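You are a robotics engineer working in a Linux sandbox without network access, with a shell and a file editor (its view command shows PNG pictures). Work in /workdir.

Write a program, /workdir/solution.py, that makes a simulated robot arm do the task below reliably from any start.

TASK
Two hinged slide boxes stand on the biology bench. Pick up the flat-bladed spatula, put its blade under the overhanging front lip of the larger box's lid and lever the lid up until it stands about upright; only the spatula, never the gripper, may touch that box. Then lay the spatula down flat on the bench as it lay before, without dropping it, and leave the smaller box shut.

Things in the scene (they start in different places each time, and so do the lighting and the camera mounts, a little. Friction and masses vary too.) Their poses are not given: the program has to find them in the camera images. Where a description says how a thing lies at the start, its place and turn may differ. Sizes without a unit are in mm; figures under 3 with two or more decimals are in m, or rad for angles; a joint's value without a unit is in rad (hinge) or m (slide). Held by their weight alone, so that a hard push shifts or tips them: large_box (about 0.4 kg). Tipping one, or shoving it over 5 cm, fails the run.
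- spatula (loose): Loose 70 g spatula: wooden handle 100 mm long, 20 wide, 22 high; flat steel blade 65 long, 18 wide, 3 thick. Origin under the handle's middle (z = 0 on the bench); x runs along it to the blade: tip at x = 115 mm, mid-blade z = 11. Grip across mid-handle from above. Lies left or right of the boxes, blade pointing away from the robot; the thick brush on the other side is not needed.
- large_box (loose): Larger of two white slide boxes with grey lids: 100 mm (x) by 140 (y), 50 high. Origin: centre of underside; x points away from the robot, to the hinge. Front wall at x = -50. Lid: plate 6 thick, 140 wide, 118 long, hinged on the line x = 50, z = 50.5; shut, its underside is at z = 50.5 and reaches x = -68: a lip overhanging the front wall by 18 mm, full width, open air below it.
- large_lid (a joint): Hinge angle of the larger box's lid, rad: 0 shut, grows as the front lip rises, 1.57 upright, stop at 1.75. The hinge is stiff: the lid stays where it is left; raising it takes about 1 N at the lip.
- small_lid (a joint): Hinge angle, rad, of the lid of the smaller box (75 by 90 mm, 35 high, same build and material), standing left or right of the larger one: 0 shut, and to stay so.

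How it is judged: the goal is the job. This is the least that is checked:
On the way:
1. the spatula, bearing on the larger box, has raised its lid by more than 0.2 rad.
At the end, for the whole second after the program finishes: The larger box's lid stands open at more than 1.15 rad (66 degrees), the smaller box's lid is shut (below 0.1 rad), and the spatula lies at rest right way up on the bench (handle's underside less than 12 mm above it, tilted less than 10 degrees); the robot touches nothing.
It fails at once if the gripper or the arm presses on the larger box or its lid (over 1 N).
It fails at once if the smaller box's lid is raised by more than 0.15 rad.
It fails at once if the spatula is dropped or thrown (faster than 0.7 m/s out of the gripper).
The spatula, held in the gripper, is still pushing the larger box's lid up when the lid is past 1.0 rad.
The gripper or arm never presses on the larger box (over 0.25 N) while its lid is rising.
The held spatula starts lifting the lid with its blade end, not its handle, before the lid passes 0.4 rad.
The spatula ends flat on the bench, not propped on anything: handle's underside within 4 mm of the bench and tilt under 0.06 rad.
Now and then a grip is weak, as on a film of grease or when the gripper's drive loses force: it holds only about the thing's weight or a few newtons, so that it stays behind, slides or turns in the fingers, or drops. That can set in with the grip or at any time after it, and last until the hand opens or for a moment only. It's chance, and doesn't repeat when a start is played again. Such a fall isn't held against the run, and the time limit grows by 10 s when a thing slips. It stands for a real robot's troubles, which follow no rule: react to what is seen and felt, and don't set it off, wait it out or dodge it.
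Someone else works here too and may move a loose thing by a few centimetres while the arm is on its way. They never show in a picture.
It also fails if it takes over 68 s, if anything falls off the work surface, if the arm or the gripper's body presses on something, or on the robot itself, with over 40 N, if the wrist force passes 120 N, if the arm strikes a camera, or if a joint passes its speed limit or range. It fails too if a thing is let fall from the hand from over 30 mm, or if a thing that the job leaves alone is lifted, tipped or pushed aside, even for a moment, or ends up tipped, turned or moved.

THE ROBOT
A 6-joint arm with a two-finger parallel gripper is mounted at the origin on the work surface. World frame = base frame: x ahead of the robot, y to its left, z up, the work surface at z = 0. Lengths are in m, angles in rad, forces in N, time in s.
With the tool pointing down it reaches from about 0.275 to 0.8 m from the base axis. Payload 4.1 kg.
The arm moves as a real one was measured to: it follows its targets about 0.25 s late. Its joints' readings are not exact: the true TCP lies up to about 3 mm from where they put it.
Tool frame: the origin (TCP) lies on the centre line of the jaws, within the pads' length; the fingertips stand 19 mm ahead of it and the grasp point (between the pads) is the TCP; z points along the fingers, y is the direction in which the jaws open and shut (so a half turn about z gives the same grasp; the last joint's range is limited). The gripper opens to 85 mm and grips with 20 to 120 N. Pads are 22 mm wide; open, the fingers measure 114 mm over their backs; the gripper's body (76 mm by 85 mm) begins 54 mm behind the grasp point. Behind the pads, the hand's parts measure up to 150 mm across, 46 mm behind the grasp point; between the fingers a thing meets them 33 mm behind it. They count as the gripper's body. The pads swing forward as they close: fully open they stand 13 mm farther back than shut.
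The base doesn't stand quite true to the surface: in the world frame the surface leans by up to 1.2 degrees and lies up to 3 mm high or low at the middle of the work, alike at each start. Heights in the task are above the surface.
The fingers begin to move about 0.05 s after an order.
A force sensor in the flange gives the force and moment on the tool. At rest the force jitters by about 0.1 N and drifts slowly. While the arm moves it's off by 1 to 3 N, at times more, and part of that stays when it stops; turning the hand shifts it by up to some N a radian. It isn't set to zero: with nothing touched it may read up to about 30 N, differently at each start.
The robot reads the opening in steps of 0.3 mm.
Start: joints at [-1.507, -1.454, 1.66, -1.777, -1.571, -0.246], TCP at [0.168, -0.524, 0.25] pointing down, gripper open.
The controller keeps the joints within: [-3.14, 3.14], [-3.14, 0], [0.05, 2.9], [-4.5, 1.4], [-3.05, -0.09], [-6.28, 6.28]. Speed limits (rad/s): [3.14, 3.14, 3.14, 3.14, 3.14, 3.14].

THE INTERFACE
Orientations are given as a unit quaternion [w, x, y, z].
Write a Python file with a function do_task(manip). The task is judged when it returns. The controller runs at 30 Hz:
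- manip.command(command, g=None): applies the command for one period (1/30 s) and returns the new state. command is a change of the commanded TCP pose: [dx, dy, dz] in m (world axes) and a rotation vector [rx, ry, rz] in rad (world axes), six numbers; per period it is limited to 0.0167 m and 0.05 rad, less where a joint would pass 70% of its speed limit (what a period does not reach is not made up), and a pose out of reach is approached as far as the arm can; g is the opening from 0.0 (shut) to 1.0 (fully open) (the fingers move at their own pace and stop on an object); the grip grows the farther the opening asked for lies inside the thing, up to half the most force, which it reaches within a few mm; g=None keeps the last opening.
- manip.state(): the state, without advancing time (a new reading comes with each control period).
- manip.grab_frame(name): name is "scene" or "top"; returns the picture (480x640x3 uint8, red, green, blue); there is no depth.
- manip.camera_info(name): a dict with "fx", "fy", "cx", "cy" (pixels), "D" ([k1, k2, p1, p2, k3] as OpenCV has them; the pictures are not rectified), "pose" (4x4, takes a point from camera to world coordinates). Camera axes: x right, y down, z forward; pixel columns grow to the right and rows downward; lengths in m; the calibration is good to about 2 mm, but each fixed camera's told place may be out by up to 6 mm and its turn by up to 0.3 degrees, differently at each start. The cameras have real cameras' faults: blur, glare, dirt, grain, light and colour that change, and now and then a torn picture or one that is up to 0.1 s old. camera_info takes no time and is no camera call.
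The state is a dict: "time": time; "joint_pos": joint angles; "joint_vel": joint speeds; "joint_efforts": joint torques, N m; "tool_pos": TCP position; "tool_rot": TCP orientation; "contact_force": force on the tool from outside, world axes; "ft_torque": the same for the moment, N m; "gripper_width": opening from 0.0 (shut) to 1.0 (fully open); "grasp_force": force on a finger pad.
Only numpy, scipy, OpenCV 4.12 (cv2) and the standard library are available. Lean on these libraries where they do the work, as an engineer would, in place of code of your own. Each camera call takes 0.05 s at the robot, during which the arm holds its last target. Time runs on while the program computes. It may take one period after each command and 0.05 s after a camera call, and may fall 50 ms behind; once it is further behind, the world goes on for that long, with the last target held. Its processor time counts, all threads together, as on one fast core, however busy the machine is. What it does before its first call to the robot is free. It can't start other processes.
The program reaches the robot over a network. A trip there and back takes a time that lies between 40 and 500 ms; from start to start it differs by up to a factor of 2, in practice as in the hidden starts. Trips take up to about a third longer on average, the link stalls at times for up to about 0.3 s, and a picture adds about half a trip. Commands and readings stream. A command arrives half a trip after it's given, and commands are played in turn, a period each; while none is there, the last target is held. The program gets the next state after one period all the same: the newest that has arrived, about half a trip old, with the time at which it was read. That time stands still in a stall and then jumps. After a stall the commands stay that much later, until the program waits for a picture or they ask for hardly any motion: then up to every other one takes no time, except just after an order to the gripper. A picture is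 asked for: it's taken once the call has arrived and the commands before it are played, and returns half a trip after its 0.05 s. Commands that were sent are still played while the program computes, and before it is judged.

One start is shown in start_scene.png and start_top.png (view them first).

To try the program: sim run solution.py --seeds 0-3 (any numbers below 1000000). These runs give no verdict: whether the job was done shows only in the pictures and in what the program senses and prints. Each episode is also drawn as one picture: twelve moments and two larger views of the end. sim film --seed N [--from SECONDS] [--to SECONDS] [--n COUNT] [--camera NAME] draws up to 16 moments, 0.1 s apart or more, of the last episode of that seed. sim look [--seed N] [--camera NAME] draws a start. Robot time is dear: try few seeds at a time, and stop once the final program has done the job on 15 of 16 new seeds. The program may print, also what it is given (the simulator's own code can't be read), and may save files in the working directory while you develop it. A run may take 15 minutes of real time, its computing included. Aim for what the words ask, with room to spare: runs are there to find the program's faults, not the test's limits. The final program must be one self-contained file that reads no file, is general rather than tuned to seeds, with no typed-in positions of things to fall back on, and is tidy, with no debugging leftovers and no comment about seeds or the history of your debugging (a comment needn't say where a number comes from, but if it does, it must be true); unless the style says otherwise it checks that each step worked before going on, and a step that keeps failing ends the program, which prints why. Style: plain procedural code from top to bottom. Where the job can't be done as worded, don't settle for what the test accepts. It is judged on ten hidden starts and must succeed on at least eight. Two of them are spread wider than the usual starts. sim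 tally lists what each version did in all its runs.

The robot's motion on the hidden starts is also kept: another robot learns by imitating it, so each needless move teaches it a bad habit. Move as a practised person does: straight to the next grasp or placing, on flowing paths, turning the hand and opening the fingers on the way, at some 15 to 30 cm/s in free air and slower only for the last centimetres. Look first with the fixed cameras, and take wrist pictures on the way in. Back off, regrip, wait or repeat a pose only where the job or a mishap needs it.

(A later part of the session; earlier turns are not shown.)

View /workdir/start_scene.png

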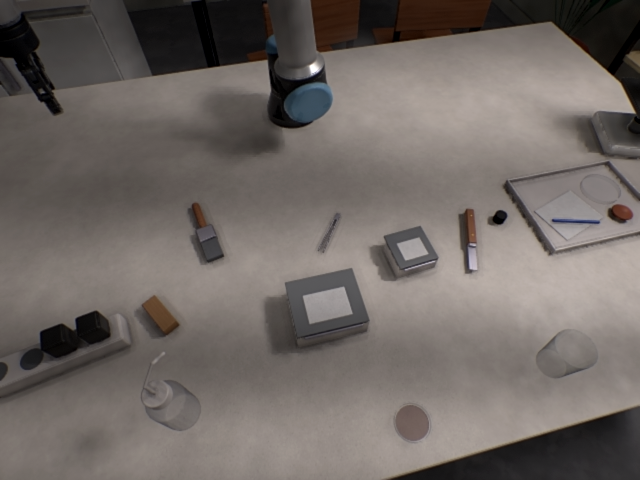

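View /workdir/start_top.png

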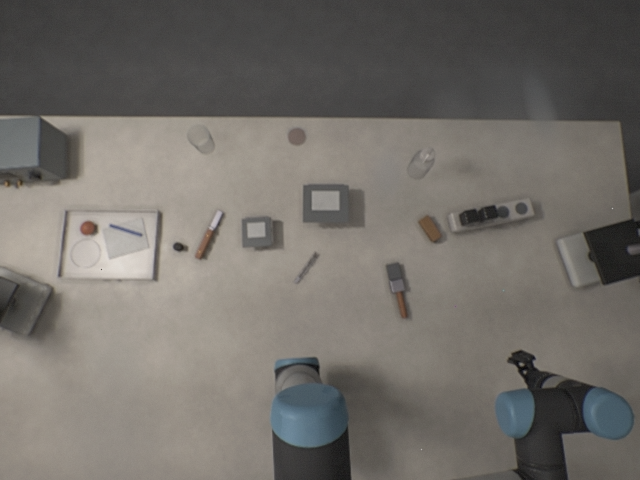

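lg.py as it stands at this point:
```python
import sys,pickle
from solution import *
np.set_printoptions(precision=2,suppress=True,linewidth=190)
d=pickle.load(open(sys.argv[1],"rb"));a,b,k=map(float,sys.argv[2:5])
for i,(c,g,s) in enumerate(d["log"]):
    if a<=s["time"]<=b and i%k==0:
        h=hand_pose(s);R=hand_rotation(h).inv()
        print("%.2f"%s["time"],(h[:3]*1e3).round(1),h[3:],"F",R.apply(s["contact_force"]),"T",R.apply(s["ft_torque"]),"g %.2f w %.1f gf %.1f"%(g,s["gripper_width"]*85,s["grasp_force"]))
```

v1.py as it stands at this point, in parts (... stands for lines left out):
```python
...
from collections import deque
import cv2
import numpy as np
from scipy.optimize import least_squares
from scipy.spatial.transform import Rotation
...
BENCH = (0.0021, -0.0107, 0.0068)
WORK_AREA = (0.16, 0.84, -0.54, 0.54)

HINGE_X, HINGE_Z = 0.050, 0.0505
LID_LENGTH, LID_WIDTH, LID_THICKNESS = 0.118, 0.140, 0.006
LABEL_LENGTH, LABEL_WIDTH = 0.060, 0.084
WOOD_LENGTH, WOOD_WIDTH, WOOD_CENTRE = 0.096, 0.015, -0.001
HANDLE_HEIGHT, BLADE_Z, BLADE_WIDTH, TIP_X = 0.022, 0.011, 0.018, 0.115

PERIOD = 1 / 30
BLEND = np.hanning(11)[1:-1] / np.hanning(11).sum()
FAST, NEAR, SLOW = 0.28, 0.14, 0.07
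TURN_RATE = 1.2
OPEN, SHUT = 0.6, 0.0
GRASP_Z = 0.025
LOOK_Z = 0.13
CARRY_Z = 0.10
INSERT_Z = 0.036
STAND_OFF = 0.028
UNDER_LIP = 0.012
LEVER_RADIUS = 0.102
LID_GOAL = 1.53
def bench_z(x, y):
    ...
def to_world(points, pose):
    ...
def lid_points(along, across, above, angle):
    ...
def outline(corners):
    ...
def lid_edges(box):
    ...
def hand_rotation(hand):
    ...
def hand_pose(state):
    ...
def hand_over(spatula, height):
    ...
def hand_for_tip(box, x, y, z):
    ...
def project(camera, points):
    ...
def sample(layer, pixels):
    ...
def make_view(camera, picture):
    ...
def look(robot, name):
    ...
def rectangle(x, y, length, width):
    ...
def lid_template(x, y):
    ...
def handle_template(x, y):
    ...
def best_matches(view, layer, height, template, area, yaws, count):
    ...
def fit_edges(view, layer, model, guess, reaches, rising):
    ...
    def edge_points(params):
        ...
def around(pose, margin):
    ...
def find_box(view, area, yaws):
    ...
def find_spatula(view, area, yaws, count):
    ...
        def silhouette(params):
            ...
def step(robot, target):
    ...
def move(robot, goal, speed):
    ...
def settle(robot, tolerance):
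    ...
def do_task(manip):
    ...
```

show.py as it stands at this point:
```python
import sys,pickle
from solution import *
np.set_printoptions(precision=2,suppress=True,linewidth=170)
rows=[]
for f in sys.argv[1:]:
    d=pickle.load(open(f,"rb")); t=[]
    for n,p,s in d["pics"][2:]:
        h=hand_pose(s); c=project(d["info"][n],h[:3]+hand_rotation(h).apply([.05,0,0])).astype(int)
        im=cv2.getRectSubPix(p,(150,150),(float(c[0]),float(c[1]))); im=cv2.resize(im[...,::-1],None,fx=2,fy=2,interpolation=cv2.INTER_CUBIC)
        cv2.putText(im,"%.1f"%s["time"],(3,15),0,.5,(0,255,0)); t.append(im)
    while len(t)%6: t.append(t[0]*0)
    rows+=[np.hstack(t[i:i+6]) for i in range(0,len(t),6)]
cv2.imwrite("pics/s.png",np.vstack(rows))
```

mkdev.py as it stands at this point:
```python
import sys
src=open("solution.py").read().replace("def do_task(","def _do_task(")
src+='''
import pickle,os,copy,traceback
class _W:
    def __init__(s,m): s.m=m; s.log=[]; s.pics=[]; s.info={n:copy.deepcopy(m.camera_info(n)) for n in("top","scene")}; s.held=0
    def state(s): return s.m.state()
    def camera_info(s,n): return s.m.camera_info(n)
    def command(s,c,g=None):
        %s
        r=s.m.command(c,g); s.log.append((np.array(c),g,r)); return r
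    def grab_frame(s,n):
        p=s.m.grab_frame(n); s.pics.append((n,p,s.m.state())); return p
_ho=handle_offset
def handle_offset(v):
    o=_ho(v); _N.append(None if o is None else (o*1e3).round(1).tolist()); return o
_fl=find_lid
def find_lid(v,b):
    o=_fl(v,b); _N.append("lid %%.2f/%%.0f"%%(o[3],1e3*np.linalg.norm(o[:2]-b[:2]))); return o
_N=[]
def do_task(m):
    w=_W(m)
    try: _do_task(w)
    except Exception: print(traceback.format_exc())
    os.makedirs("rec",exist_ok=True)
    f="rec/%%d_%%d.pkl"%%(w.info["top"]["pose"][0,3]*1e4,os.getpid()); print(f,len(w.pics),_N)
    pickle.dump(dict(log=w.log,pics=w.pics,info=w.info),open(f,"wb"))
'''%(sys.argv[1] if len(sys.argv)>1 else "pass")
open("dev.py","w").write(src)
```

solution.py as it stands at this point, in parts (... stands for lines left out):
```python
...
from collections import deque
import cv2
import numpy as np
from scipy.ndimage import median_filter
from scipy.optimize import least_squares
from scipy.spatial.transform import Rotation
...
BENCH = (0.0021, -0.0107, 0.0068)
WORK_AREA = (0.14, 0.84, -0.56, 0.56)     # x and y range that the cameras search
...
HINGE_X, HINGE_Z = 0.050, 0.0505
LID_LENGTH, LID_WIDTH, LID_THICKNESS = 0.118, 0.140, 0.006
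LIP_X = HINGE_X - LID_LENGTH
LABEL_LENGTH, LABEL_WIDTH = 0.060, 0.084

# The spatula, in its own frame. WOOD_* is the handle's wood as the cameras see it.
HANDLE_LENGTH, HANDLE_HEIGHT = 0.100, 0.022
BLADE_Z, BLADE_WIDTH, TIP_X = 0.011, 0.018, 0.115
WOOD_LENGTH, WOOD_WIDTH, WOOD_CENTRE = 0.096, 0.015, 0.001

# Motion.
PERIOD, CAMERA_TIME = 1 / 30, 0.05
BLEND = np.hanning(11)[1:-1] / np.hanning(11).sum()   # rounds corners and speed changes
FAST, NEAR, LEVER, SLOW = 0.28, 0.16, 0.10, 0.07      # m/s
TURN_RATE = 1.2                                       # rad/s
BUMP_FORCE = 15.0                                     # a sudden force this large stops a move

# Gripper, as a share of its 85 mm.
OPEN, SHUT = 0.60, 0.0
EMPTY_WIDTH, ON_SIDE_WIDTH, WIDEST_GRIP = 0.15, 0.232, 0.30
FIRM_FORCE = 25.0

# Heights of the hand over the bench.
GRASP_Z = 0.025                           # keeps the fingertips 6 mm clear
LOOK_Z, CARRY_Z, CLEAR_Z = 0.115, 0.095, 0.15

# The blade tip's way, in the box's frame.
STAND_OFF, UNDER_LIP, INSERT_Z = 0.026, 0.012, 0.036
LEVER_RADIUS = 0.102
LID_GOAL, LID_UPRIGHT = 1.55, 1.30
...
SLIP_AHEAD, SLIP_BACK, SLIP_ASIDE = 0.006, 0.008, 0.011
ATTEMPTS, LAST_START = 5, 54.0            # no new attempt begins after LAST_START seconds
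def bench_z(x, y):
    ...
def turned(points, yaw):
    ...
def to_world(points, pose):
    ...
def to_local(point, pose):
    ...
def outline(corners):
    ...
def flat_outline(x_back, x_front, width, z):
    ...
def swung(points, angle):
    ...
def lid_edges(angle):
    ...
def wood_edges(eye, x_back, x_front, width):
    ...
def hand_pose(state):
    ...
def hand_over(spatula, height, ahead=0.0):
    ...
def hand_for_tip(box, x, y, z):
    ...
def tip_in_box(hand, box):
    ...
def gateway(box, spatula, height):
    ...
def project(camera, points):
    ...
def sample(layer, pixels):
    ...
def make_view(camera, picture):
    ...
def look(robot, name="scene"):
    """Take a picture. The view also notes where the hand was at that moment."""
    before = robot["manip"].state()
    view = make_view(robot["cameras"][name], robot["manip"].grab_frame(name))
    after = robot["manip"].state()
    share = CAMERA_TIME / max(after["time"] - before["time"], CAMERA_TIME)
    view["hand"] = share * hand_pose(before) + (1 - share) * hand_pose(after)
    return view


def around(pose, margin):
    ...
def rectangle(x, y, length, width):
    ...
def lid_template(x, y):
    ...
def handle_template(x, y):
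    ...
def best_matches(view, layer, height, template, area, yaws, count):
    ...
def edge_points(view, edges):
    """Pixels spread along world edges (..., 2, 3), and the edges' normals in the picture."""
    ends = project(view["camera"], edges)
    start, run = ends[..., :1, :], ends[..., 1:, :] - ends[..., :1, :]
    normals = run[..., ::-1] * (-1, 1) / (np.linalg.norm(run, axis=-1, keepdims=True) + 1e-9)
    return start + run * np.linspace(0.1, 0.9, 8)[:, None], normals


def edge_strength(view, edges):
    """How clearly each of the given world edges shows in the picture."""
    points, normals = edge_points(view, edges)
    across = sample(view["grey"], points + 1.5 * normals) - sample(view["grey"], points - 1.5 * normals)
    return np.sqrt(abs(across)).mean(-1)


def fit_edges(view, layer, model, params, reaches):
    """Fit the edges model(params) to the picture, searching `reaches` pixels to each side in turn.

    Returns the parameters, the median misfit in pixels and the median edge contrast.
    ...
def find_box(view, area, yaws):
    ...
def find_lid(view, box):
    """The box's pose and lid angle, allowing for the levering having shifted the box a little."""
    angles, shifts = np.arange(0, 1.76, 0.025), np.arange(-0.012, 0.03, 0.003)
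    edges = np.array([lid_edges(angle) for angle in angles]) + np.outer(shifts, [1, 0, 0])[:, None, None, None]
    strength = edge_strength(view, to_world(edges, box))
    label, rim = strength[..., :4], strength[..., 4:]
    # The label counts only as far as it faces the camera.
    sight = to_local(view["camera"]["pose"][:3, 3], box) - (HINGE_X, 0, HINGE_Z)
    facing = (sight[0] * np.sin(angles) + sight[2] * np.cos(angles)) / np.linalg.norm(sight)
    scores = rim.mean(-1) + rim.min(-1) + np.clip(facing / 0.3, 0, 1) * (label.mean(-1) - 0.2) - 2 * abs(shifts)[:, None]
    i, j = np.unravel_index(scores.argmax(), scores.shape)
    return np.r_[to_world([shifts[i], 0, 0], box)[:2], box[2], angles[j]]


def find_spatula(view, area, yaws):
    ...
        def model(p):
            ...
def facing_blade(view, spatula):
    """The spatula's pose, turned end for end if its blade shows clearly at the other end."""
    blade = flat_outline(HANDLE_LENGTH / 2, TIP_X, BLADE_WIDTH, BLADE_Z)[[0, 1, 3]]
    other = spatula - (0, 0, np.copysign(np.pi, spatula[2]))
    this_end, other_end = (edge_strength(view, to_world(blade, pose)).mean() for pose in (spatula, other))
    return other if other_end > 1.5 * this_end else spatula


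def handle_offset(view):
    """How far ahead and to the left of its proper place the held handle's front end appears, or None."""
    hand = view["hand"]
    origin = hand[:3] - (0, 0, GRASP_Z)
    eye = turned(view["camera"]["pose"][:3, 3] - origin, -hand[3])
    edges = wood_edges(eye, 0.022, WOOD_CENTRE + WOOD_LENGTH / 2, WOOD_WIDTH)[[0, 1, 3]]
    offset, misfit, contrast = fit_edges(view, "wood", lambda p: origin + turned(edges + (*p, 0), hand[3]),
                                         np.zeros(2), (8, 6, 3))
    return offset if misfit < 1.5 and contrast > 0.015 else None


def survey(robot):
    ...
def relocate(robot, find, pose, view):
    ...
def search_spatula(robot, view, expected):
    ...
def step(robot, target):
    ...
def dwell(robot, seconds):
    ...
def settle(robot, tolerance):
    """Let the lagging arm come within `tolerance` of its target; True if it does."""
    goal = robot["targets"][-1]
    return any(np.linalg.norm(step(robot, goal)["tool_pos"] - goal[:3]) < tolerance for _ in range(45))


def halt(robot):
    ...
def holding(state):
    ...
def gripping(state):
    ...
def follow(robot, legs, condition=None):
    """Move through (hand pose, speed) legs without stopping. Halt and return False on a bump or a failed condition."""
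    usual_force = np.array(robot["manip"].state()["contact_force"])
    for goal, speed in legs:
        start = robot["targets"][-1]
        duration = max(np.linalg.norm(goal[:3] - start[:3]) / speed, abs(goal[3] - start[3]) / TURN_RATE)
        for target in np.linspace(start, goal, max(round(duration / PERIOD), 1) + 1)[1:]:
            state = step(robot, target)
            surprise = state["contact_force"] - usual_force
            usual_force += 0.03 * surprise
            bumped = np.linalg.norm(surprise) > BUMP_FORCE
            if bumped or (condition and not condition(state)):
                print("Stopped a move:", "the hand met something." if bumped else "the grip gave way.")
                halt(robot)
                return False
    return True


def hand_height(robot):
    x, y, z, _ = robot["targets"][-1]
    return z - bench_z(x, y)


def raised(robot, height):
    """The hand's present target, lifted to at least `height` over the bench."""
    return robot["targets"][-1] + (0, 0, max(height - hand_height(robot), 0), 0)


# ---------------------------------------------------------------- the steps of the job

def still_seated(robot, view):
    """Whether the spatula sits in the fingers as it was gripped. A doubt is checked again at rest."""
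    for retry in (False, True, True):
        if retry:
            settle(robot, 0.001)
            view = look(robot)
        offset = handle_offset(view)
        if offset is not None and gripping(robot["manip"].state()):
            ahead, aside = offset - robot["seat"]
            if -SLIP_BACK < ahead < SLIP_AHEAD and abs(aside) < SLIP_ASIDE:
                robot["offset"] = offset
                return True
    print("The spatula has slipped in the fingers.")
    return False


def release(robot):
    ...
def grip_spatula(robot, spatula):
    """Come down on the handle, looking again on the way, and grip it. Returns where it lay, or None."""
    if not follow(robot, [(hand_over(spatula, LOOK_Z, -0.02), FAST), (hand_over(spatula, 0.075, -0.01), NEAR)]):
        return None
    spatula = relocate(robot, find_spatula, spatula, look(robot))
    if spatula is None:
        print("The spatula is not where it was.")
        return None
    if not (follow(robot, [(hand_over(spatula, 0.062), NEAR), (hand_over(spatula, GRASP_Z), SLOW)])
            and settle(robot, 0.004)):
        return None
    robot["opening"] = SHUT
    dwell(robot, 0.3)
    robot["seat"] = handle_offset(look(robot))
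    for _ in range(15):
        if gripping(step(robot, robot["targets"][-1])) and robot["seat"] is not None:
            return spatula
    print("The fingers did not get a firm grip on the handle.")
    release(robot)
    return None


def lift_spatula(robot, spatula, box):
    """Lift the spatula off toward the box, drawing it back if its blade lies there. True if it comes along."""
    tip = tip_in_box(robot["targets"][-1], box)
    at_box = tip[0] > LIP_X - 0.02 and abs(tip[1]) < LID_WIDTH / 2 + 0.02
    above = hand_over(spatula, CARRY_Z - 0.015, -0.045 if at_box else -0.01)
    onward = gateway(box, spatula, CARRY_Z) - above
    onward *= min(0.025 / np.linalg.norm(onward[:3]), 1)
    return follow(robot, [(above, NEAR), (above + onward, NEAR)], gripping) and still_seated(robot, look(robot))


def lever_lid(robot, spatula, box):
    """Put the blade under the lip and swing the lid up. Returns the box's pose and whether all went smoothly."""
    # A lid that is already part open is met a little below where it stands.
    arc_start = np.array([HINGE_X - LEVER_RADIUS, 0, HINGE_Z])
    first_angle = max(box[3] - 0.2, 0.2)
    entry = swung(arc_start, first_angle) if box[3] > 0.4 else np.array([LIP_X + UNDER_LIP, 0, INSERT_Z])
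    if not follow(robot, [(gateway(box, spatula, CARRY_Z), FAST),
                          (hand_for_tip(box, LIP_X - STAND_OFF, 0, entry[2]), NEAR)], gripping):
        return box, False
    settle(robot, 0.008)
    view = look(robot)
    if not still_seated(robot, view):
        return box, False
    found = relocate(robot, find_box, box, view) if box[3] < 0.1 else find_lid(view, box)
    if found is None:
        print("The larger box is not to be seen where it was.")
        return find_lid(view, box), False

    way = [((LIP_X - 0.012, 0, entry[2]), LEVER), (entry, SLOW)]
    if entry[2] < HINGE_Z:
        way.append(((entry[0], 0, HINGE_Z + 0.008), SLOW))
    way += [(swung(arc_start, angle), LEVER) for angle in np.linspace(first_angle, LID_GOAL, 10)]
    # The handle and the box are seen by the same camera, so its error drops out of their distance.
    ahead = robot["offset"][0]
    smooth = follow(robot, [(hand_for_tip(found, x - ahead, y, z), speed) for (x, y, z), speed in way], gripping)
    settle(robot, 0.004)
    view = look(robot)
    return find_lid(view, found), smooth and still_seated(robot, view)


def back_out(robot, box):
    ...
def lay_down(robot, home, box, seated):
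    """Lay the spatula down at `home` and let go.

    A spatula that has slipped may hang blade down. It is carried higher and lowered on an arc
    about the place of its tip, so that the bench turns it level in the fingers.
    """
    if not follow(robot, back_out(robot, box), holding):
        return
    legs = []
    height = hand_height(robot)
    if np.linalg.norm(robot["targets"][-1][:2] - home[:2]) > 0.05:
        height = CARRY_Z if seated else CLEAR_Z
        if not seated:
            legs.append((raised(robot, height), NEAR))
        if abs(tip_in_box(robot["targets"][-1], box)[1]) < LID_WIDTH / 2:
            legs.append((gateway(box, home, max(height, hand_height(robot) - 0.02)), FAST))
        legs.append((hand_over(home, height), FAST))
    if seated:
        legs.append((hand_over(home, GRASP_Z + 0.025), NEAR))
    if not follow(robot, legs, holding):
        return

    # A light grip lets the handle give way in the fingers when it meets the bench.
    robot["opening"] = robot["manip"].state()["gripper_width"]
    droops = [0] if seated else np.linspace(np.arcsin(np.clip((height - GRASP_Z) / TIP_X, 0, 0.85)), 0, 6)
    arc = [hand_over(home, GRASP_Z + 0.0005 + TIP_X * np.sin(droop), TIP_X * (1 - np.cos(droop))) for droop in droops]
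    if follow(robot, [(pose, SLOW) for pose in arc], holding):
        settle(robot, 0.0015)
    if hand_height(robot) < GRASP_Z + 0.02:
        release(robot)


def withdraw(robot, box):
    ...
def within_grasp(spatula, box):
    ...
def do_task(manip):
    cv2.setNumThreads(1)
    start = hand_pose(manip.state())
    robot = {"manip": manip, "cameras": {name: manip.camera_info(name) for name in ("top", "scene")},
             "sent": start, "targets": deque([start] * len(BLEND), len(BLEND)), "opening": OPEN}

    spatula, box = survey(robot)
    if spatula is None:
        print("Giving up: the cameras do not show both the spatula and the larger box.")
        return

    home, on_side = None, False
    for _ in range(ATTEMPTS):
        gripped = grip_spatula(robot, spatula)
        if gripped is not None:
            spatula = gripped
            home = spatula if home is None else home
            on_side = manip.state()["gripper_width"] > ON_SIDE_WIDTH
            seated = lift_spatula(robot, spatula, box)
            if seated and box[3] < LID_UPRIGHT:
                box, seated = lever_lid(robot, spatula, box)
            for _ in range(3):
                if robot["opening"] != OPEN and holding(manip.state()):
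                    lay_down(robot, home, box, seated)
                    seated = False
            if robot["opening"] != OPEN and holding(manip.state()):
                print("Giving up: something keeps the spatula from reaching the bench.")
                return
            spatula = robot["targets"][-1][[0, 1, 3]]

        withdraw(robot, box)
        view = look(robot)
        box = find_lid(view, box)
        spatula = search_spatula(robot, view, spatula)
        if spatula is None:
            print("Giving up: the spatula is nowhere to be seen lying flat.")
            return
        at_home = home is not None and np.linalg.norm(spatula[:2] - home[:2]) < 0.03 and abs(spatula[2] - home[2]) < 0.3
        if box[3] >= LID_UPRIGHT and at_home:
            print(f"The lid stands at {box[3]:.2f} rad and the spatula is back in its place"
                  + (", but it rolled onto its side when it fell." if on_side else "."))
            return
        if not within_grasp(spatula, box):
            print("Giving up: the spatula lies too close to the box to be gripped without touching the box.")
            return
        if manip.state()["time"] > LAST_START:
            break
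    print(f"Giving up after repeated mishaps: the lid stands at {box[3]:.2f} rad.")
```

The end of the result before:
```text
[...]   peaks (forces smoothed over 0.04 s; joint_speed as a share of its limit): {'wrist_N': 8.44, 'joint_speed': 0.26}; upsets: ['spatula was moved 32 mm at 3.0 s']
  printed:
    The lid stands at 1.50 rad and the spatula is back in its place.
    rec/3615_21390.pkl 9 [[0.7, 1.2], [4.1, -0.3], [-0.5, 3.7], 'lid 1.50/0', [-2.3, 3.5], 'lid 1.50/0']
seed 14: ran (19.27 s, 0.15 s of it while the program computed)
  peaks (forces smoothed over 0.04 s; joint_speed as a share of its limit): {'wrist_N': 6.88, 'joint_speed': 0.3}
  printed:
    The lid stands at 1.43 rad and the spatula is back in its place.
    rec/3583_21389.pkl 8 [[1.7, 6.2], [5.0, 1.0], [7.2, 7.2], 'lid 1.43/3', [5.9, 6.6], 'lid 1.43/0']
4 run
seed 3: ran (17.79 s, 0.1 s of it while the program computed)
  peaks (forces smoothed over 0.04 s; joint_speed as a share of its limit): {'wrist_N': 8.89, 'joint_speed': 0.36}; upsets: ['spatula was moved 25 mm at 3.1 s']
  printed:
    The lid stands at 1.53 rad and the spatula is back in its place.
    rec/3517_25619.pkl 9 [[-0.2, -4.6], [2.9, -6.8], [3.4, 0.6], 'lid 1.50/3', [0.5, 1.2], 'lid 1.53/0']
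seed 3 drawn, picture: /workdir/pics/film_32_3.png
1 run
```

```bash
cd /workdir; python3 - <<'E'
s=open("solution.py").read()
def rep(a,b):
    global s
    assert s.count(a)==1,a
    s=s.replace(a,b)
rep('''def edge_strength(view, edges):
    """How clearly each of the given world edges shows in the picture."""
    points, normals = edge_points(view, edges)
    across = sample(view["grey"], points + 1.5 * normals) - sample(view["grey"], points - 1.5 * normals)
    return np.sqrt(abs(across)).mean(-1)
''','''def edge_steps(view, edges):
    """The step in brightness at points along world edges, damped; positive if an outline is brighter inside."""
    points, normals = edge_points(view, edges)
    inside, outside = sample(view["grey"], points + 1.5 * normals), sample(view["grey"], points - 1.5 * normals)
    return np.tanh(8 * (inside - outside) / (inside + outside + 0.2))
''')
rep('''    strength = edge_strength(view, to_world(edges, box))
    label, rim = strength[..., :4], strength[..., 4:]
''','''    steps = edge_steps(view, to_world(edges, box))
    label, rim = steps[..., :4, :].mean((-2, -1)), abs(steps[..., 4:, :]).mean(-1)
''')
rep("np.clip(facing / 0.3, 0, 1) * (label.mean(-1) - 0.2) - 2 * abs(shifts)[:, None]","2 * np.clip(facing / 0.3, 0, 1) * label - 10 * abs(shifts)[:, None]")
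rep("(edge_strength(view, to_world(blade, pose)).mean() for","(abs(edge_steps(view, to_world(blade, pose)).mean(-1)).mean() for")
rep("PERIOD, CAMERA_TIME = 1 / 30, 0.05\n","PERIOD = 1 / 30\n")
rep("# Motion.\n","PICTURE_AGE = 0.07                        # s by which a picture is older than the state that follows it\n\n# Motion.\n")
s=s.replace("CAMERA_TIME","PICTURE_AGE")
rep("""lambda p: origin + turned(edges + (*p, 0), hand[3]),
                                         np.zeros(2), (8, 6, 3))
    return offset if""","""lambda p: edges + (*p, 0), np.zeros(2), (8, 6, 3))
    return np.r_[offset, 0] if""")
rep("""    edges = wood_edges(eye, 0.022, WOOD_CENTRE + WOOD_LENGTH / 2, WOOD_WIDTH)[[0, 1, 3]]
""","""    edges = origin + turned(wood_edges(eye, 0.022, WOOD_CENTRE + WOOD_LENGTH / 2, WOOD_WIDTH)[[0, 1, 3]], hand[3])
""")
rep("How far ahead and to the left of its proper place the held handle's front end appears, or None.","How far from its proper place the held handle's front end appears, in world axes, or None.")
rep("""ahead, aside = offset - robot["seat"]""","""ahead, aside, _ = turned(offset - robot["seat"], -view["hand"][3])""")
rep("""ahead = robot["offset"][0]""","""ahead = turned(robot["offset"], -found[2])[0]""")
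rep("""        box = find_lid(view, box)
        spatula = search""","""        if box[3] < LID_UPRIGHT:
            box = find_lid(view, box)
        spatula = search""")
open("solution.py","w").write(s)
E
cat > t7.py <<'E'
exec(open("t4.py").read().split("for W,")[0])
for d in R:
    P=[(p,s) for n,p,s in d["pics"] if n=="scene"]
    if len(P)<7: continue
    V=[make_view(d["info"]["scene"],p) for p,s in P]
    box=find_box(V[0],WORK_AREA,np.arange(-1.2,1.21,.15))
    print(" ".join("%.2f/%.0f"%(l[3],1e3*np.linalg.norm(l[:2]-box[:2])) for l in [find_lid(v,box) for v in V]),"| shifted", " ".join("%.2f/%.0f"%(l[3],1e3*np.linalg.norm(l[:2]-box[:2])) for l in [find_lid(v,box-np.r_[turned([.015,.003,0],box[2])[:2],.02,0]) for v in (V[0],V[-1])]))
E
python3 t7.py
```

View /workdir/pics/film_32_3.png

```text
0.00/0 0.00/0 0.00/0 0.00/0 0.00/0 1.48/0 1.50/0 1.50/0 1.50/0 | shifted 0.00/3 1.62/15
0.05/0 0.00/0 0.00/0 0.00/0 0.00/0 1.48/0 1.48/0 1.48/0 1.48/0 | shifted 0.10/3 1.50/3
0.00/0 0.00/0 0.00/0 0.00/0 0.00/0 1.48/0 1.48/0 1.48/0 1.48/0 | shifted 0.05/3 1.48/3
0.00/0 0.00/0 0.00/0 0.00/0 0.00/0 1.50/0 1.50/0 | shifted 0.00/3 1.65/15
0.03/0 0.05/0 0.10/3 0.10/3 0.10/3 1.48/0 1.50/0 1.50/0 1.50/0 | shifted 0.00/3 1.45/3
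0.00/0 0.00/0 0.00/0 0.00/0 0.00/0 1.43/3 1.43/3 1.43/3 1.43/3 | shifted 0.08/3 1.50/3
0.00/0 0.00/0 0.00/0 0.00/0 0.00/0 1.45/0 1.45/0 1.45/0 1.45/0 | shifted 0.03/3 1.40/5
0.08/0 0.08/0 0.05/0 0.05/0 0.05/0 1.48/0 1.53/0 1.53/0 1.53/0 | shifted 0.03/3 1.53/3
0.00/0 0.00/0 0.00/0 0.00/0 0.00/0 1.45/0 1.48/0 | shifted 0.00/3 1.45/5
0.00/0 0.00/0 0.00/0 0.00/0 0.00/0 0.00/0 1.48/0 1.50/0 | shifted 0.03/3 1.48/3
0.00/0 0.00/0 0.00/0 0.03/0 0.00/0 1.43/3 1.48/0 | shifted 0.10/5 1.45/5
0.00/0 0.00/0 0.00/0 0.00/0 0.00/0 1.45/0 1.45/0 1.45/0 1.45/0 | shifted 0.10/5 1.43/5
0.03/0 0.03/0 0.03/0 0.03/0 0.03/0 0.00/0 1.50/0 1.50/0 | shifted 0.00/3 1.60/12
0.00/0 0.00/0 0.00/0 0.00/0 0.00/0 1.48/0 1.48/0 1.48/0 1.48/0 | shifted 0.10/5 1.68/4
0.00/0 0.00/0 0.00/0 0.00/0 0.00/0 1.48/0 1.48/0 1.48/0 1.48/0 | shifted 0.03/3 1.48/3
```

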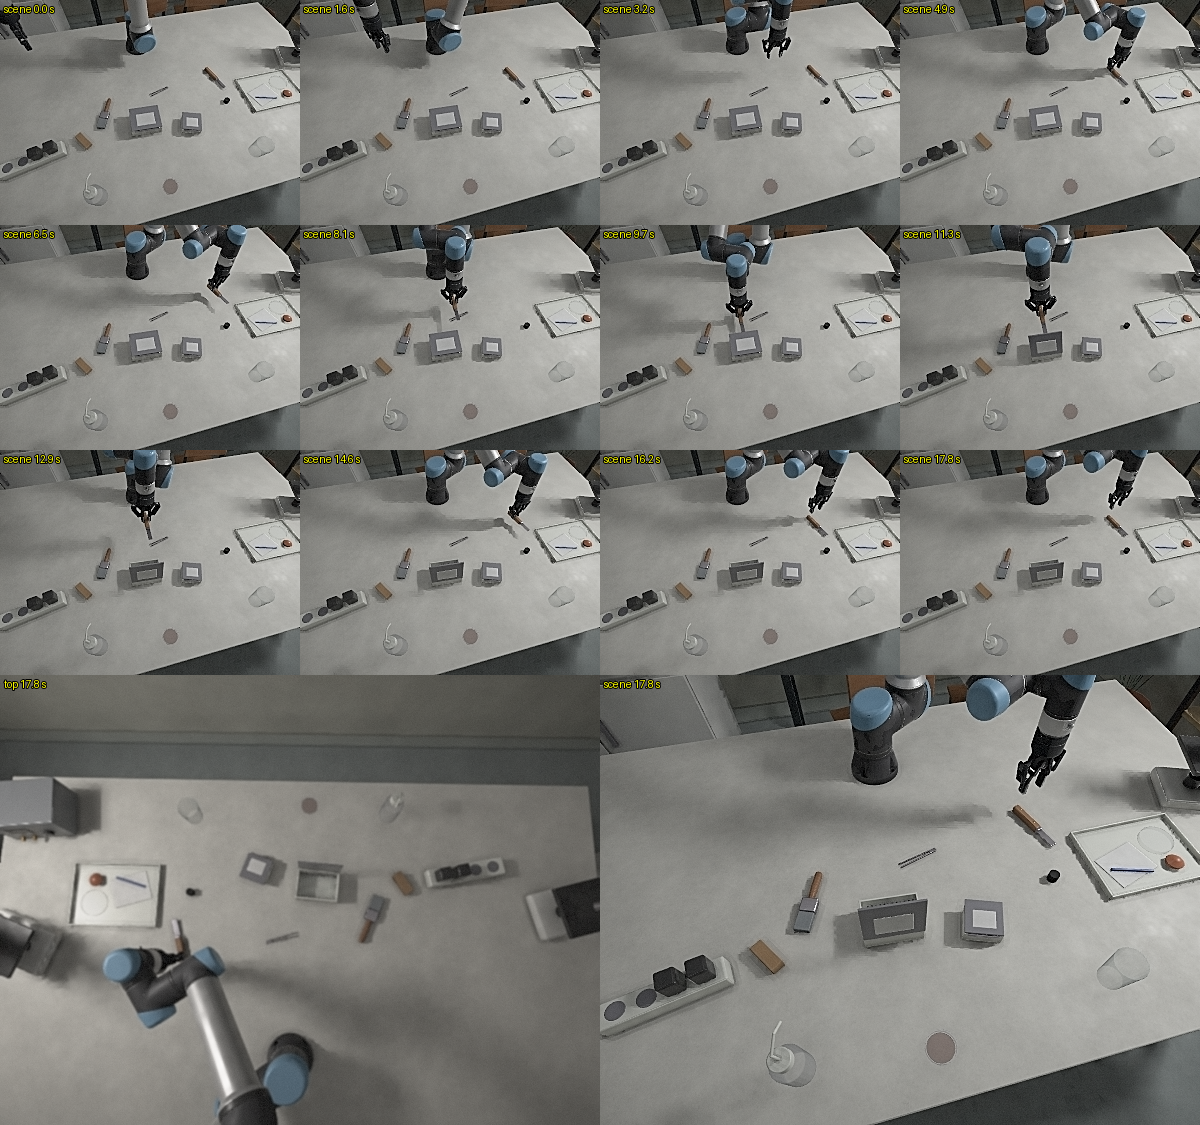

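```bash
cd /workdir; python3 - <<'E'
s=open("solution.py").read()
def rep(a,b):
    global s
    assert s.count(a)==1,a
    s=s.replace(a,b)
rep("if box[3] < 0.1 else","if box[3] < 0.15 else")
rep('''    return any(np.linalg.norm(step(robot, goal)["tool_pos"] - goal[:3]) < tolerance for _ in range(45))
''','''    for _ in range(45):
        hand = hand_pose(step(robot, goal))
        if np.linalg.norm(hand[:3] - goal[:3]) < tolerance:
            return True
    # The controller has dropped some of the motion: count on from where the hand really is.
    robot["sent"] = hand
    robot["targets"].extend([hand] * len(BLEND))
    return False
''')
rep('''def hand_height(robot):''','''def round_base(robot, goal):
    """The legs to a goal, bowed outward if the straight way would pass too near the robot's base."""
    line = np.linspace(robot["targets"][-1], goal, 12)[1:]
    line[:-1, :2] *= np.maximum(BASE_CLEARANCE / np.linalg.norm(line[:-1, :2], axis=1, keepdims=True), 1)
    return [(pose, FAST) for pose in line]


def hand_height(robot):''')
rep("[(hand_over(spatula, LOOK_Z, -0.02), FAST), (hand_over(spatula, 0.075, -0.01), NEAR)]):","approach + [(hand_over(spatula, 0.075, -0.01), NEAR)]):")
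rep("    if not follow(robot, approach","    approach = round_base(robot, hand_over(spatula, LOOK_Z, -0.02))\n    if not follow(robot, approach")
rep("BUMP_FORCE =","BASE_CLEARANCE = 0.31\nBUMP_FORCE =")
# time the whole polyline at once, so that short legs keep their speed
a=s.index("    for goal, speed in legs:");b=s.index("def round_base")
s=s[:a]+'''    poses = np.array([robot["targets"][-1]] + [pose for pose, _ in legs])
    changes = np.diff(poses, axis=0)
    durations = np.maximum(np.linalg.norm(changes[:, :3], axis=1) / [speed for _, speed in legs],
                           abs(changes[:, 3]) / TURN_RATE)
    times = np.r_[0, np.cumsum(durations)]
    for time in np.linspace(0, times[-1], int(np.ceil(times[-1] / PERIOD)) + 1)[1:]:
        state = step(robot, np.array([np.interp(time, times, column) for column in poses.T]))
        surprise = state["contact_force"] - usual_force
        usual_force += 0.03 * surprise
        bumped = np.linalg.norm(surprise) > BUMP_FORCE
        if bumped or (condition and not condition(state)):
            print("Stopped a move:", "the hand met something." if bumped else "the grip gave way.")
            halt(robot)
            return False
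    return True


'''+s[b:]
open("solution.py","w").write(s)
E
cat > sp.py <<'E'
import sys,pickle
from solution import *
d=pickle.load(open(sys.argv[1],"rb"));L=[s for c,g,s in d["log"]]
t=np.array([s["time"] for s in L]);p=np.array([s["tool_pos"] for s in L]);t,i=np.unique(t,return_index=True);p=p[i]
im=np.full((400,1700,3),255,np.uint8);k=1700/t[-1]
v=np.linalg.norm(np.diff(p,axis=0),axis=1)/np.diff(t)
for y,c,tt in ((v,(0,0,255),t[1:]),(p[:,2],(255,0,0),t),(np.array([L[j]["grasp_force"] for j in i])/1000,(0,150,0),t)): cv2.polylines(im,[np.c_[tt*k,390-y*1000].astype(np.int32)],False,c)
for n,_,s in d["pics"]: cv2.line(im,(int(s["time"]*k),0),(int(s["time"]*k),20),(0,0,0))
cv2.imwrite("pics/s.png",im)
E
python3 sp.py rec/3467_21393.pkl; python3 lg.py rec/3467_21393.pkl 14 15.8 2
```

View /workdir/pics/s.png

```text
Traceback (most recent call last):
  File "/workdir/lg.py", line 7, in <module>
    h=hand_pose(s);R=hand_rotation(h).inv()
                     ^^^^^^^^^^^^^
NameError: name 'hand_rotation' is not defined
```

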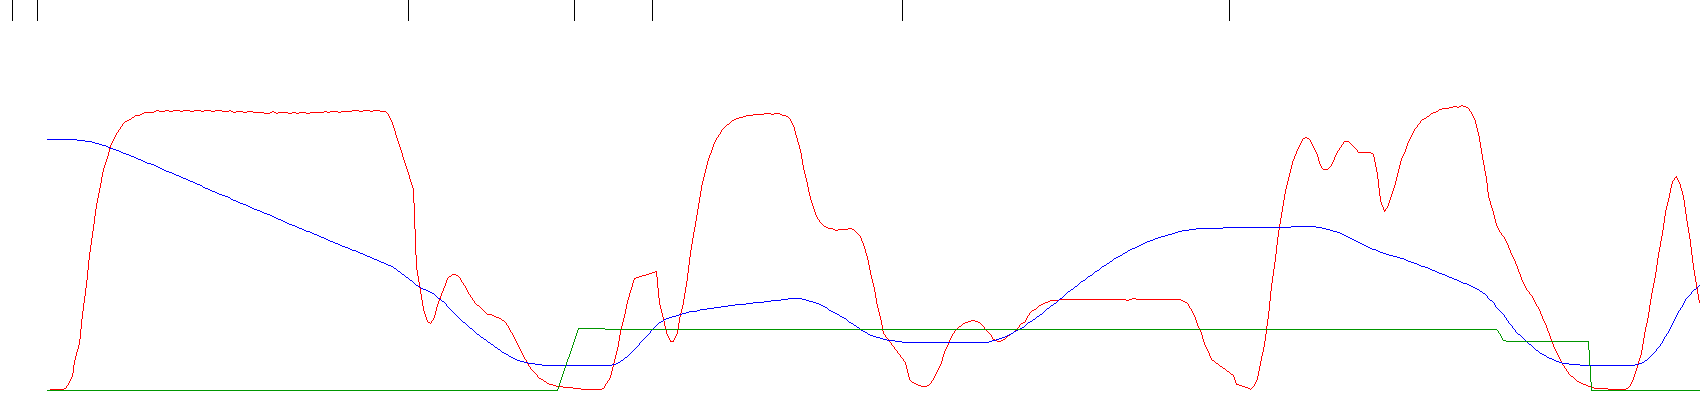

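```bash
cd /workdir; sed -i 's/R=hand_rotation(h).inv()/R=Rotation.from_quat(s["tool_rot"],scalar_first=True).inv()/' lg.py; sed -i 's/hand_rotation(h).apply(\[.05,0,0\])/turned([.05,0,0],h[3])/' show.py
python3 mkdev.py "s.held+=(len(s.pics)>=5); g=(0.214+0.0007*s.held if 0<s.held<45 and g==0 else g)"; sim run dev.py --seeds 0
```

```text
seed 0: ran (20.44 s, 0.1 s of it while the program computed)
  peaks (forces smoothed over 0.04 s; joint_speed as a share of its limit): {'wrist_N': 11.82, 'joint_speed': 0.29}
  printed:
    Stopped a move: the grip gave way.
    Stopped a move: the grip gave way.
    The lid stands at 1.50 rad and the spatula is back in its place.
    rec/3445_26814.pkl 12 [[0.2, 1.7, 0.0], [0.2, 1.8, 0.0], 'lid 0.08/0', [0.9, 1.4, 0.0], [1.4, 1.2, 0.0], [0.1, 2.7, 0.0], 'lid 1.50/0', [-0.1, 2.2, 0.0]]
seed 0 drawn, picture: /workdir/pics/film_33_0.png
1 run
```

```bash
cd /workdir; sed -i 's/g %.2f/g %.4f/' lg.py; python3 lg.py rec/3445_26814.pkl 4.3 8 2
```

View /workdir/pics/film_33_0.png

```text
4.33 [ 396.8 -186.2   28.9] [0.49] F [-5.12 -3.01 14.84] T [-0.01 -0.19 -0.05] g 0.0000 w 18.5 gf 59.7
4.40 [ 395.9 -186.8   35.1] [0.49] F [-5.12 -3.29 14.63] T [-0.04 -0.2  -0.05] g 0.0000 w 18.5 gf 59.7
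4.62 [ 392.9 -187.2   61.1] [0.49] F [-4.6  -1.77 13.51] T [-0.04 -0.22 -0.05] g 0.2147 w 18.5 gf 59.7
4.69 [ 392.5 -186.3   66.4] [0.49] F [-5.22 -2.32 13.08] T [-0.02 -0.18 -0.04] g 0.2161 w 18.5 gf 59.7
4.76 [ 392.3 -185.4   69.9] [0.49] F [-5.2  -1.82 14.31] T [-0.08 -0.25 -0.04] g 0.2175 w 18.5 gf 59.7
4.83 [ 392.7 -183.2   72.5] [0.48] F [-5.21 -2.   14.49] T [-0.11 -0.29 -0.05] g 0.2189 w 18.5 gf 59.7
4.89 [ 394.2 -178.4   74.6] [0.48] F [-5.26 -1.94 13.68] T [-0.11 -0.3  -0.04] g 0.2203 w 18.8 gf 47.6
4.96 [ 396.9 -170.6   76.2] [0.47] F [-5.7  -1.95 13.54] T [-0.11 -0.32 -0.06] g 0.2217 w 18.8 gf 43.5
5.03 [ 400.8 -160.    77.6] [0.46] F [-5.07 -1.53 13.96] T [-0.1  -0.29 -0.04] g 0.2231 w 18.8 gf 39.5
5.08 [ 405.  -148.8   78.8] [0.45] F [-5.13 -2.44 15.33] T [-0.07 -0.26 -0.05] g 0.2245 w 19.1 gf 36.4
5.16 [ 411.1 -132.5   80.2] [0.43] F [-7.21 -2.18 16.03] T [-0.06 -0.24 -0.06] g 0.2259 w 19.1 gf 31.5
5.22 [ 416.9 -116.9   81.5] [0.41] F [-3.99 -0.64 13.89] T [-0.04 -0.2  -0.05] g 0.2273 w 19.1 gf 27.5
5.29 [ 422.9 -100.7   82.7] [0.4] F [-4.3  -1.55 14.38] T [-0.03 -0.2  -0.05] g 0.2287 w 19.4 gf 23.5
5.36 [429.  -84.   83.9] [0.38] F [-4.66 -2.95 13.28] T [-0.03 -0.21 -0.04] g 0.2301 w 19.4 gf 19.4
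5.42 [435.2 -67.1  85.1] [0.36] F [-4.49 -3.37 14.44] T [ 0.01 -0.13 -0.05] g 0.2315 w 19.4 gf 15.5
5.48 [439.2 -54.2  85.6] [0.35] F [-3.02 -3.47 13.49] T [ 0.17  0.13 -0.05] g 0.2329 w 19.7 gf 12.5
5.56 [438.4 -45.5  84.8] [0.34] F [-2.79 -4.71 13.11] T [ 0.22  0.04 -0.05] g 0.2343 w 19.7 gf 8.0
5.62 [434.3 -45.5  84. ] [0.34] F [-4.17 -4.94 14.28] T [ 0.19 -0.13 -0.05] g 0.2357 w 19.7 gf 4.7
5.69 [430.6 -50.6  83.6] [0.34] F [-4.18 -4.11 13.02] T [ 0.14 -0.19 -0.05] g 0.2371 w 20.1 gf 2.0
5.75 [428.3 -58.   83.3] [0.35] F [-4.31 -3.29 12.76] T [ 0.09 -0.18 -0.05] g 0.2385 w 20.1 gf 0.0
5.83 [426.4 -69.8  83.1] [0.36] F [-4.49 -2.09 12.96] T [-0.01 -0.2  -0.05] g 0.2399 w 20.1 gf 0.0
5.89 [425.3 -80.   82.9] [0.37] F [-5.21 -1.15 12.5 ] T [-0.11 -0.23 -0.05] g 0.2413 w 20.4 gf 0.0
5.96 [424.4 -87.5  82.9] [0.38] F [-4.34 -2.22 12.79] T [-0.11 -0.24 -0.05] g 0.2427 w 20.4 gf 0.0
6.03 [423.8 -92.6  83.7] [0.38] F [-4.69 -3.3  13.18] T [-0.06 -0.22 -0.06] g 0.2441 w 20.4 gf 0.0
6.09 [423.4 -95.8  85.9] [0.39] F [-4.07 -3.04 14.66] T [-0.05 -0.2  -0.05] g 0.0000 w 20.7 gf 0.0
6.16 [423.2 -97.8  90.4] [0.39] F [-5.12 -3.34 13.81] T [-0.02 -0.2  -0.06] g 0.0000 w 20.7 gf 0.0
6.22 [423.2 -99.   96.8] [0.39] F [-6.   -2.   13.93] T [-0.05 -0.21 -0.05] g 0.0000 w 16.2 gf 0.0
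6.28 [423.2 -99.7 103.7] [0.39] F [-5.79 -3.19 13.64] T [-0.03 -0.19 -0.04] g 0.0000 w 7.6 gf 0.0
6.36 [ 423.3 -100.5  113.5] [0.39] F [-4.74 -2.57 13.37] T [-0.01 -0.17 -0.05] g 0.0000 w 0.0 gf 0.0
6.42 [ 423.2 -101.5  122.1] [0.4] F [-5.8  -2.98 12.67] T [-0.05 -0.23 -0.05] g 0.0000 w 0.0 gf 0.0
6.49 [ 423.4 -101.5  126.4] [0.4] F [-5.05 -2.98 11.97] T [-0.03 -0.2  -0.05] g 0.6000 w 0.0 gf 0.0
6.56 [ 423.4 -101.   124.9] [0.39] F [-6.16 -2.63 12.5 ] T [ 0.01 -0.21 -0.05] g 0.6000 w 0.0 gf 0.0
6.62 [ 423.5 -100.5  119.3] [0.39] F [-5.05 -3.14 12.65] T [-0.01 -0.19 -0.05] g 0.6000 w 4.8 gf 0.0
6.69 [ 423.1 -100.2  113.2] [0.39] F [-2.78 -2.5  13.39] T [-0.02 -0.14 -0.05] g 0.6000 w 14.3 gf 0.0
6.76 [ 421.8 -100.4  109.2] [0.39] F [-4.55 -3.11 13.46] T [ 0.01 -0.12 -0.05] g 0.6000 w 24.5 gf 0.0
6.83 [ 418.8 -101.5  107.6] [0.39] F [-3.24 -2.54 13.57] T [-0.02 -0.11 -0.05] g 0.6000 w 34.4 gf 0.0
6.89 [ 414.3 -103.3  107.8] [0.39] F [-4.46 -2.64 11.87] T [-0.   -0.18 -0.05] g 0.6000 w 44.3 gf 0.0
6.96 [ 409.9 -105.2  108.9] [0.39] F [-5.45 -2.74 13.04] T [-0.02 -0.24 -0.05] g 0.6000 w 51.0 gf 0.0
7.18 [ 402.1 -108.3  111.3] [0.39] F [-4.38 -3.44 12.9 ] T [-0.01 -0.19 -0.05] g 0.6000 w 51.0 gf 0.0
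7.24 [ 401.4 -108.6  111.5] [0.39] F [-3.63 -3.11 13.92] T [-0.01 -0.17 -0.04] g 0.6000 w 51.0 gf 0.0
7.31 [ 400.9 -108.7  111.7] [0.39] F [-4.02 -2.45 13.64] T [-0.05 -0.18 -0.05] g 0.6000 w 51.0 gf 0.0
7.38 [ 400.5 -108.1  111.8] [0.39] F [-4.36 -1.97 13.23] T [-0.1  -0.2  -0.05] g 0.6000 w 51.0 gf 0.0
7.45 [ 400.1 -105.7  111.8] [0.38] F [-4.63 -2.33 13.5 ] T [-0.16 -0.23 -0.05] g 0.6000 w 51.0 gf 0.0
7.52 [ 399.7 -100.3  111.6] [0.36] F [-4.51 -2.2  13.06] T [-0.1  -0.22 -0.04] g 0.6000 w 51.0 gf 0.0
7.74 [400.6 -78.9 101.4] [0.27] F [-4.45 -4.19 13.12] T [ 0.06 -0.16 -0.05] g 0.6000 w 51.0 gf 0.0
7.81 [401.  -75.7  98.1] [0.26] F [-3.92 -3.42 13.61] T [ 0.02 -0.18 -0.05] g 0.6000 w 51.0 gf 0.0
7.88 [401.6 -73.6  95.1] [0.25] F [-4.26 -4.   12.08] T [ 0.02 -0.2  -0.04] g 0.6000 w 51.0 gf 0.0
7.94 [402.9 -72.2  90.6] [0.25] F [-5.38 -3.63 11.99] T [ 0.   -0.23 -0.05] g 0.6000 w 51.0 gf 0.0
```

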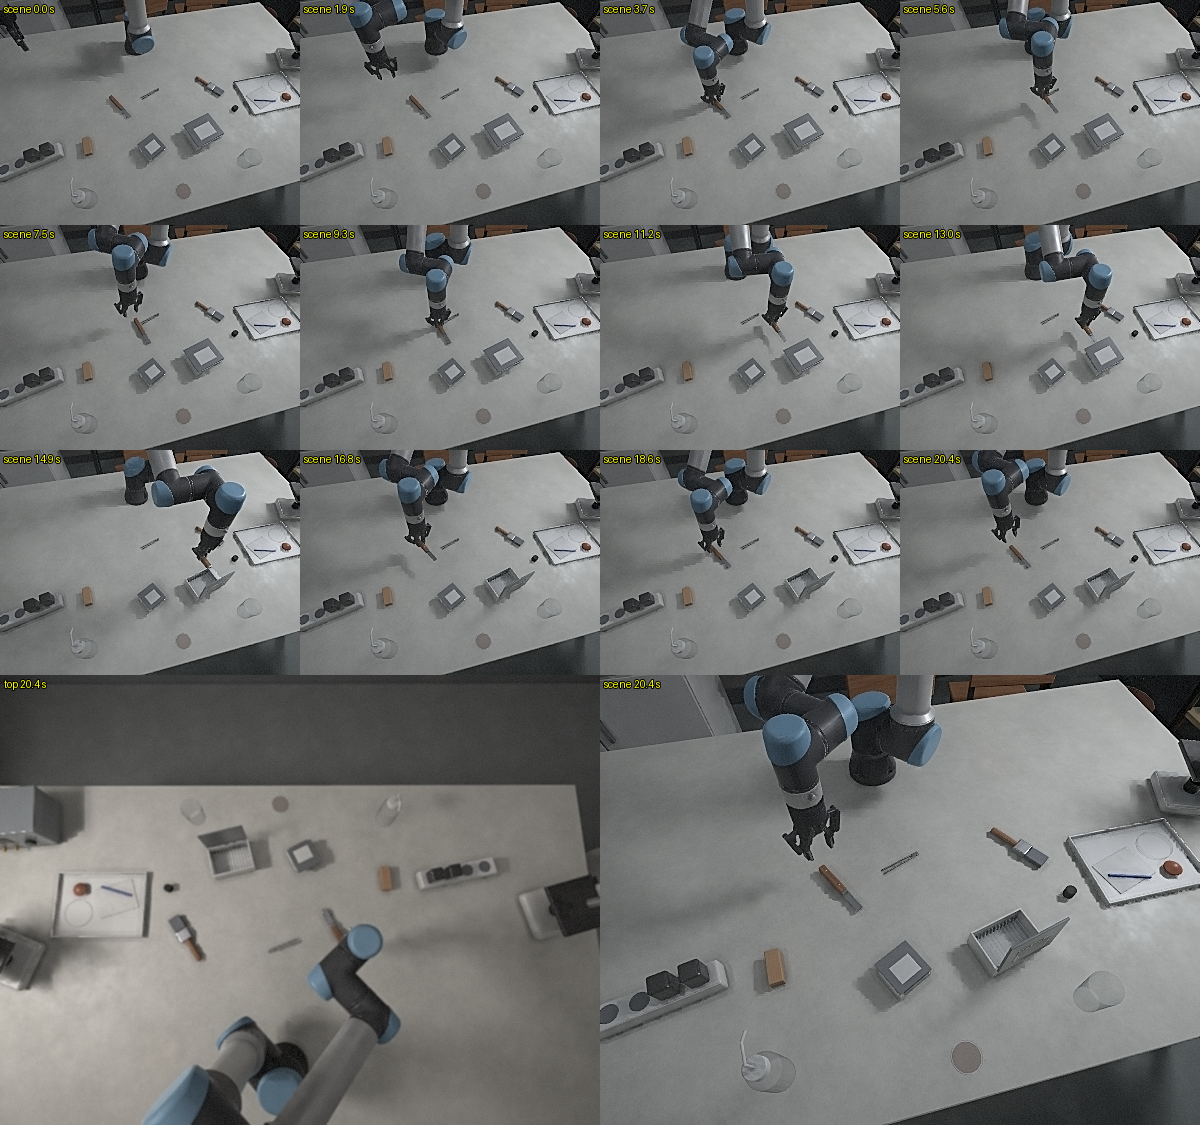

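```bash
cd /workdir; python3 - <<'E'
s=open("solution.py").read()
def rep(a,b):
    global s
    assert s.count(a)==1,a
    s=s.replace(a,b)
rep('''        bumped = np.linalg.norm(surprise) > BUMP_FORCE
        if bumped or (condition and not condition(state)):
            print("Stopped a move:", "the hand met something." if bumped else "the grip gave way.")
            halt(robot)
            return False
''','''        if np.linalg.norm(surprise) > BUMP_FORCE:
            print("Stopped a move: the hand met something.")
            halt(robot)
            return False
        if condition and not condition(state):
            print("Stopped a move: the grip gave way.")
            return False
''')
rep("Halt and return False on a bump or a failed condition.","Returns False if a bump or the condition ends it.")
rep('''EMPTY_WIDTH, ON_SIDE_WIDTH, WIDEST_GRIP = 0.15, 0.232, 0.30
FIRM_FORCE = 25.0
''','''EMPTY_WIDTH, ON_SIDE_WIDTH, WIDEST_GRIP = 0.15, 0.247, 0.30
PAD_STIFFNESS = 3400.0                    # N of grip per unit of opening, as measured
FIRM_FORCE, LIGHT_FORCE = 35.0, 25.0
''')
rep('''        if offset is not None and gripping(robot["manip"].state()):
''','''        if not holding(robot["manip"].state()):
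            break
        if offset is not None:
''')
rep('''        if gripping(step(robot, robot["targets"][-1])) and robot["seat"] is not None:
''','''        state = step(robot, robot["targets"][-1])
        if gripping(state) and robot["seat"] is not None:
            robot["handle_width"] = state["gripper_width"] + state["grasp_force"] / PAD_STIFFNESS
''')
rep('''robot["opening"] = robot["manip"].state()["gripper_width"]''','''robot["opening"] = robot["handle_width"] - LIGHT_FORCE / PAD_STIFFNESS''')
rep('''    return follow(robot, [(above, NEAR), (above + onward, NEAR)], gripping) and still_seated(robot, look(robot))
''','''    follow(robot, [(above, NEAR), (above + onward, NEAR)], gripping)
    return still_seated(robot, look(robot))
''')
rep("True if it comes along.","True if it stays seated.")
rep("Returns the box's pose and whether all went smoothly.","Returns the box's pose and whether the spatula is seated.")
rep('''    if not follow(robot, [(gateway(box, spatula, CARRY_Z), FAST),
                          (hand_for_tip(box, LIP_X - STAND_OFF, 0, entry[2]), NEAR)], gripping):
        return box, False
    settle(robot, 0.008)
    view = look(robot)
    if not still_seated(robot, view):
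        return box, False
''','''    approach = back_out(robot, box) or [(gateway(box, spatula, CARRY_Z), FAST)]
    arrived = follow(robot, approach + [(hand_for_tip(box, LIP_X - STAND_OFF, 0, entry[2]), NEAR)], gripping)
    settle(robot, 0.008)
    view = look(robot)
    seated = still_seated(robot, view)
    if not (arrived and seated):
        return box, seated
''')
rep("return find_lid(view, box), False","return find_lid(view, box), seated")
rep("    smooth = follow(","    follow(")
rep("smooth and still_seated","still_seated")
rep('''            on_side = manip.state()["gripper_width"] > ON_SIDE_WIDTH
''','''            on_side = robot["handle_width"] > ON_SIDE_WIDTH
''')
rep('''            if seated and box[3] < LID_UPRIGHT:
                box, seated = lever_lid(robot, spatula, box)
''','''            for _ in range(2):
                if seated and gripping(manip.state()) and box[3] < LID_UPRIGHT:
                    box, seated = lever_lid(robot, spatula, box)
''')
open("solution.py","w").write(s)
s=open("mkdev.py").read()
s=s.replace("r=s.m.command(c,g); s.log.append((np.array(c),g,r)); return r","r=s.fake(s.m.command(c,g)); s.log.append((np.array(c),g,r)); return r")
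s=s.replace("    def state(s): return s.m.state()","""    on=False; done=False; n=0; mask=False; age=0
    def fake(s,r):
        if s.mask and r["gripper_width"]>.2 and r["gripper_width"]<.25: r=dict(r); r["grasp_force"]=60.; r["gripper_width"]=.218
        return r
    def inject(s,g,plans):
        plan=plans.get(int(s.info["top"]["pose"][0,3]*1e4))
        if not plan: return g
        nobs,delay,dur,gg,mask=plan
        if s.done: s.age+=1; s.mask=s.mask and s.age<8; return g
        if len([x for x in _N if not isinstance(x,str)])>=nobs: s.n+=1
        if s.n>delay:
            if not s.on: print("inject at",s.m.state()["time"]); s.on=True; s.mask=mask
            if g>.5 or s.n>delay+dur: s.done=True; return g
            return gg
        return g
    def state(s): return s.fake(s.m.state())""")
open("mkdev.py","w").write(s)
E
python3 mkdev.py "g=s.inject(g,{3445:(1,1,999,.2350,1),3272:(3,62,999,.2345,1),3386:(2,12,4,.2358,1),3283:(3,60,8,.27,1)})"; sim run dev.py --seeds 0-2;  sim run dev.py --seeds 4
```

```text
seed 0: ran (29.36 s, 0.1 s of it while the program computed)
  peaks (forces smoothed over 0.04 s; joint_speed as a share of its limit): {'wrist_N': 11.4, 'joint_speed': 0.29}
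  printed:
    inject at 3.9
    The spatula has slipped in the fingers.
    Stopped a move: the grip gave way.
    The lid stands at 1.50 rad and the spatula is back in its place.
    rec/3445_28137.pkl 19 [[0.2, 1.7, 0.0], [20.9, 4.4, 0.0], None, [4.5, -31.7, 0.0], 'lid 0.08/0', [0.5, 2.0, 0.0], [5.0, 2.5, 0.0], [0.6, 2.2, 0.0], 'lid 0.08/0', [0.7, 1.6, 0.0], [1.9, 2.1, 0.0], [0.2, 2.4, 0.0], 'lid 1.50/0', [-0.1, 2.3, 0.0]]
seed 1: ran (19.77 s, 0.63 s of it while the program computed)
  peaks (forces smoothed over 0.04 s; joint_speed as a share of its limit): {'wrist_N': 6.49, 'joint_speed': 0.25}
  printed:
    inject at 8.25
    The spatula has slipped in the fingers.
    The spatula is not where it was.
    Giving up: the spatula is nowhere to be seen lying flat.
    rec/3272_28136.pkl 20 [[2.3, 5.4, 0.0], [3.3, 6.0, 0.0], [3.1, 6.9, 0.0], 'lid 1.03/0', None, None, None, 'lid 1.03/0', 'lid 1.03/0']
seed 2: ran (22.54 s, 0.11 s of it while the program computed)
  peaks (forces smoothed over 0.04 s; joint_speed as a share of its limit): {'wrist_N': 38.14, 'joint_speed': 0.36}; upsets: ['spatula was moved 19 mm at 1.8 s']
  printed:
    Stopped a move: the grip gave way.
    inject at 4.65
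    The lid stands at 1.53 rad and the spatula is back in its place.
    rec/3386_28138.pkl 13 [[0.2, 3.2, 0.0], [0.0, 3.3, 0.0], 'lid 0.00/0', [0.2, 1.7, 0.0], [0.4, 4.3, 0.0], [-3.8, 1.1, 0.0], 'lid 1.53/0', [-2.3, 2.9, 0.0]]
seed 0 drawn, picture: /workdir/pics/film_36_0.png
seed 1 drawn, picture: /workdir/pics/film_36_1.png
seed 2 drawn, picture: /workdir/pics/film_36_2.png
3 run
seed 4: ran (24.92 s, 0.1 s of it while the program computed)
  peaks (forces smoothed over 0.04 s; joint_speed as a share of its limit): {'wrist_N': 14.18, 'joint_speed': 0.37}
  printed:
    Stopped a move: the grip gave way.
    inject at 10.5667
    Stopped a move: the grip gave way.
    The spatula has slipped in the fingers.
    The lid stands at 1.53 rad and the spatula is back in its place.
    rec/3283_32715.pkl 17 [[1.2, 2.7, 0.0], [1.1, 3.1, 0.0], 'lid 0.00/0', [1.2, 2.6, 0.0], [2.7, 2.7, 0.0], [-0.4, -19.3, 0.0], 'lid 0.00/0', [1.2, 0.4, 0.0], [2.5, -0.9, 0.0], [-2.2, -0.5, 0.0], 'lid 1.53/0', [0.8, -0.7, 0.0]]
seed 4 drawn, picture: /workdir/pics/film_37_4.png
1 run
```

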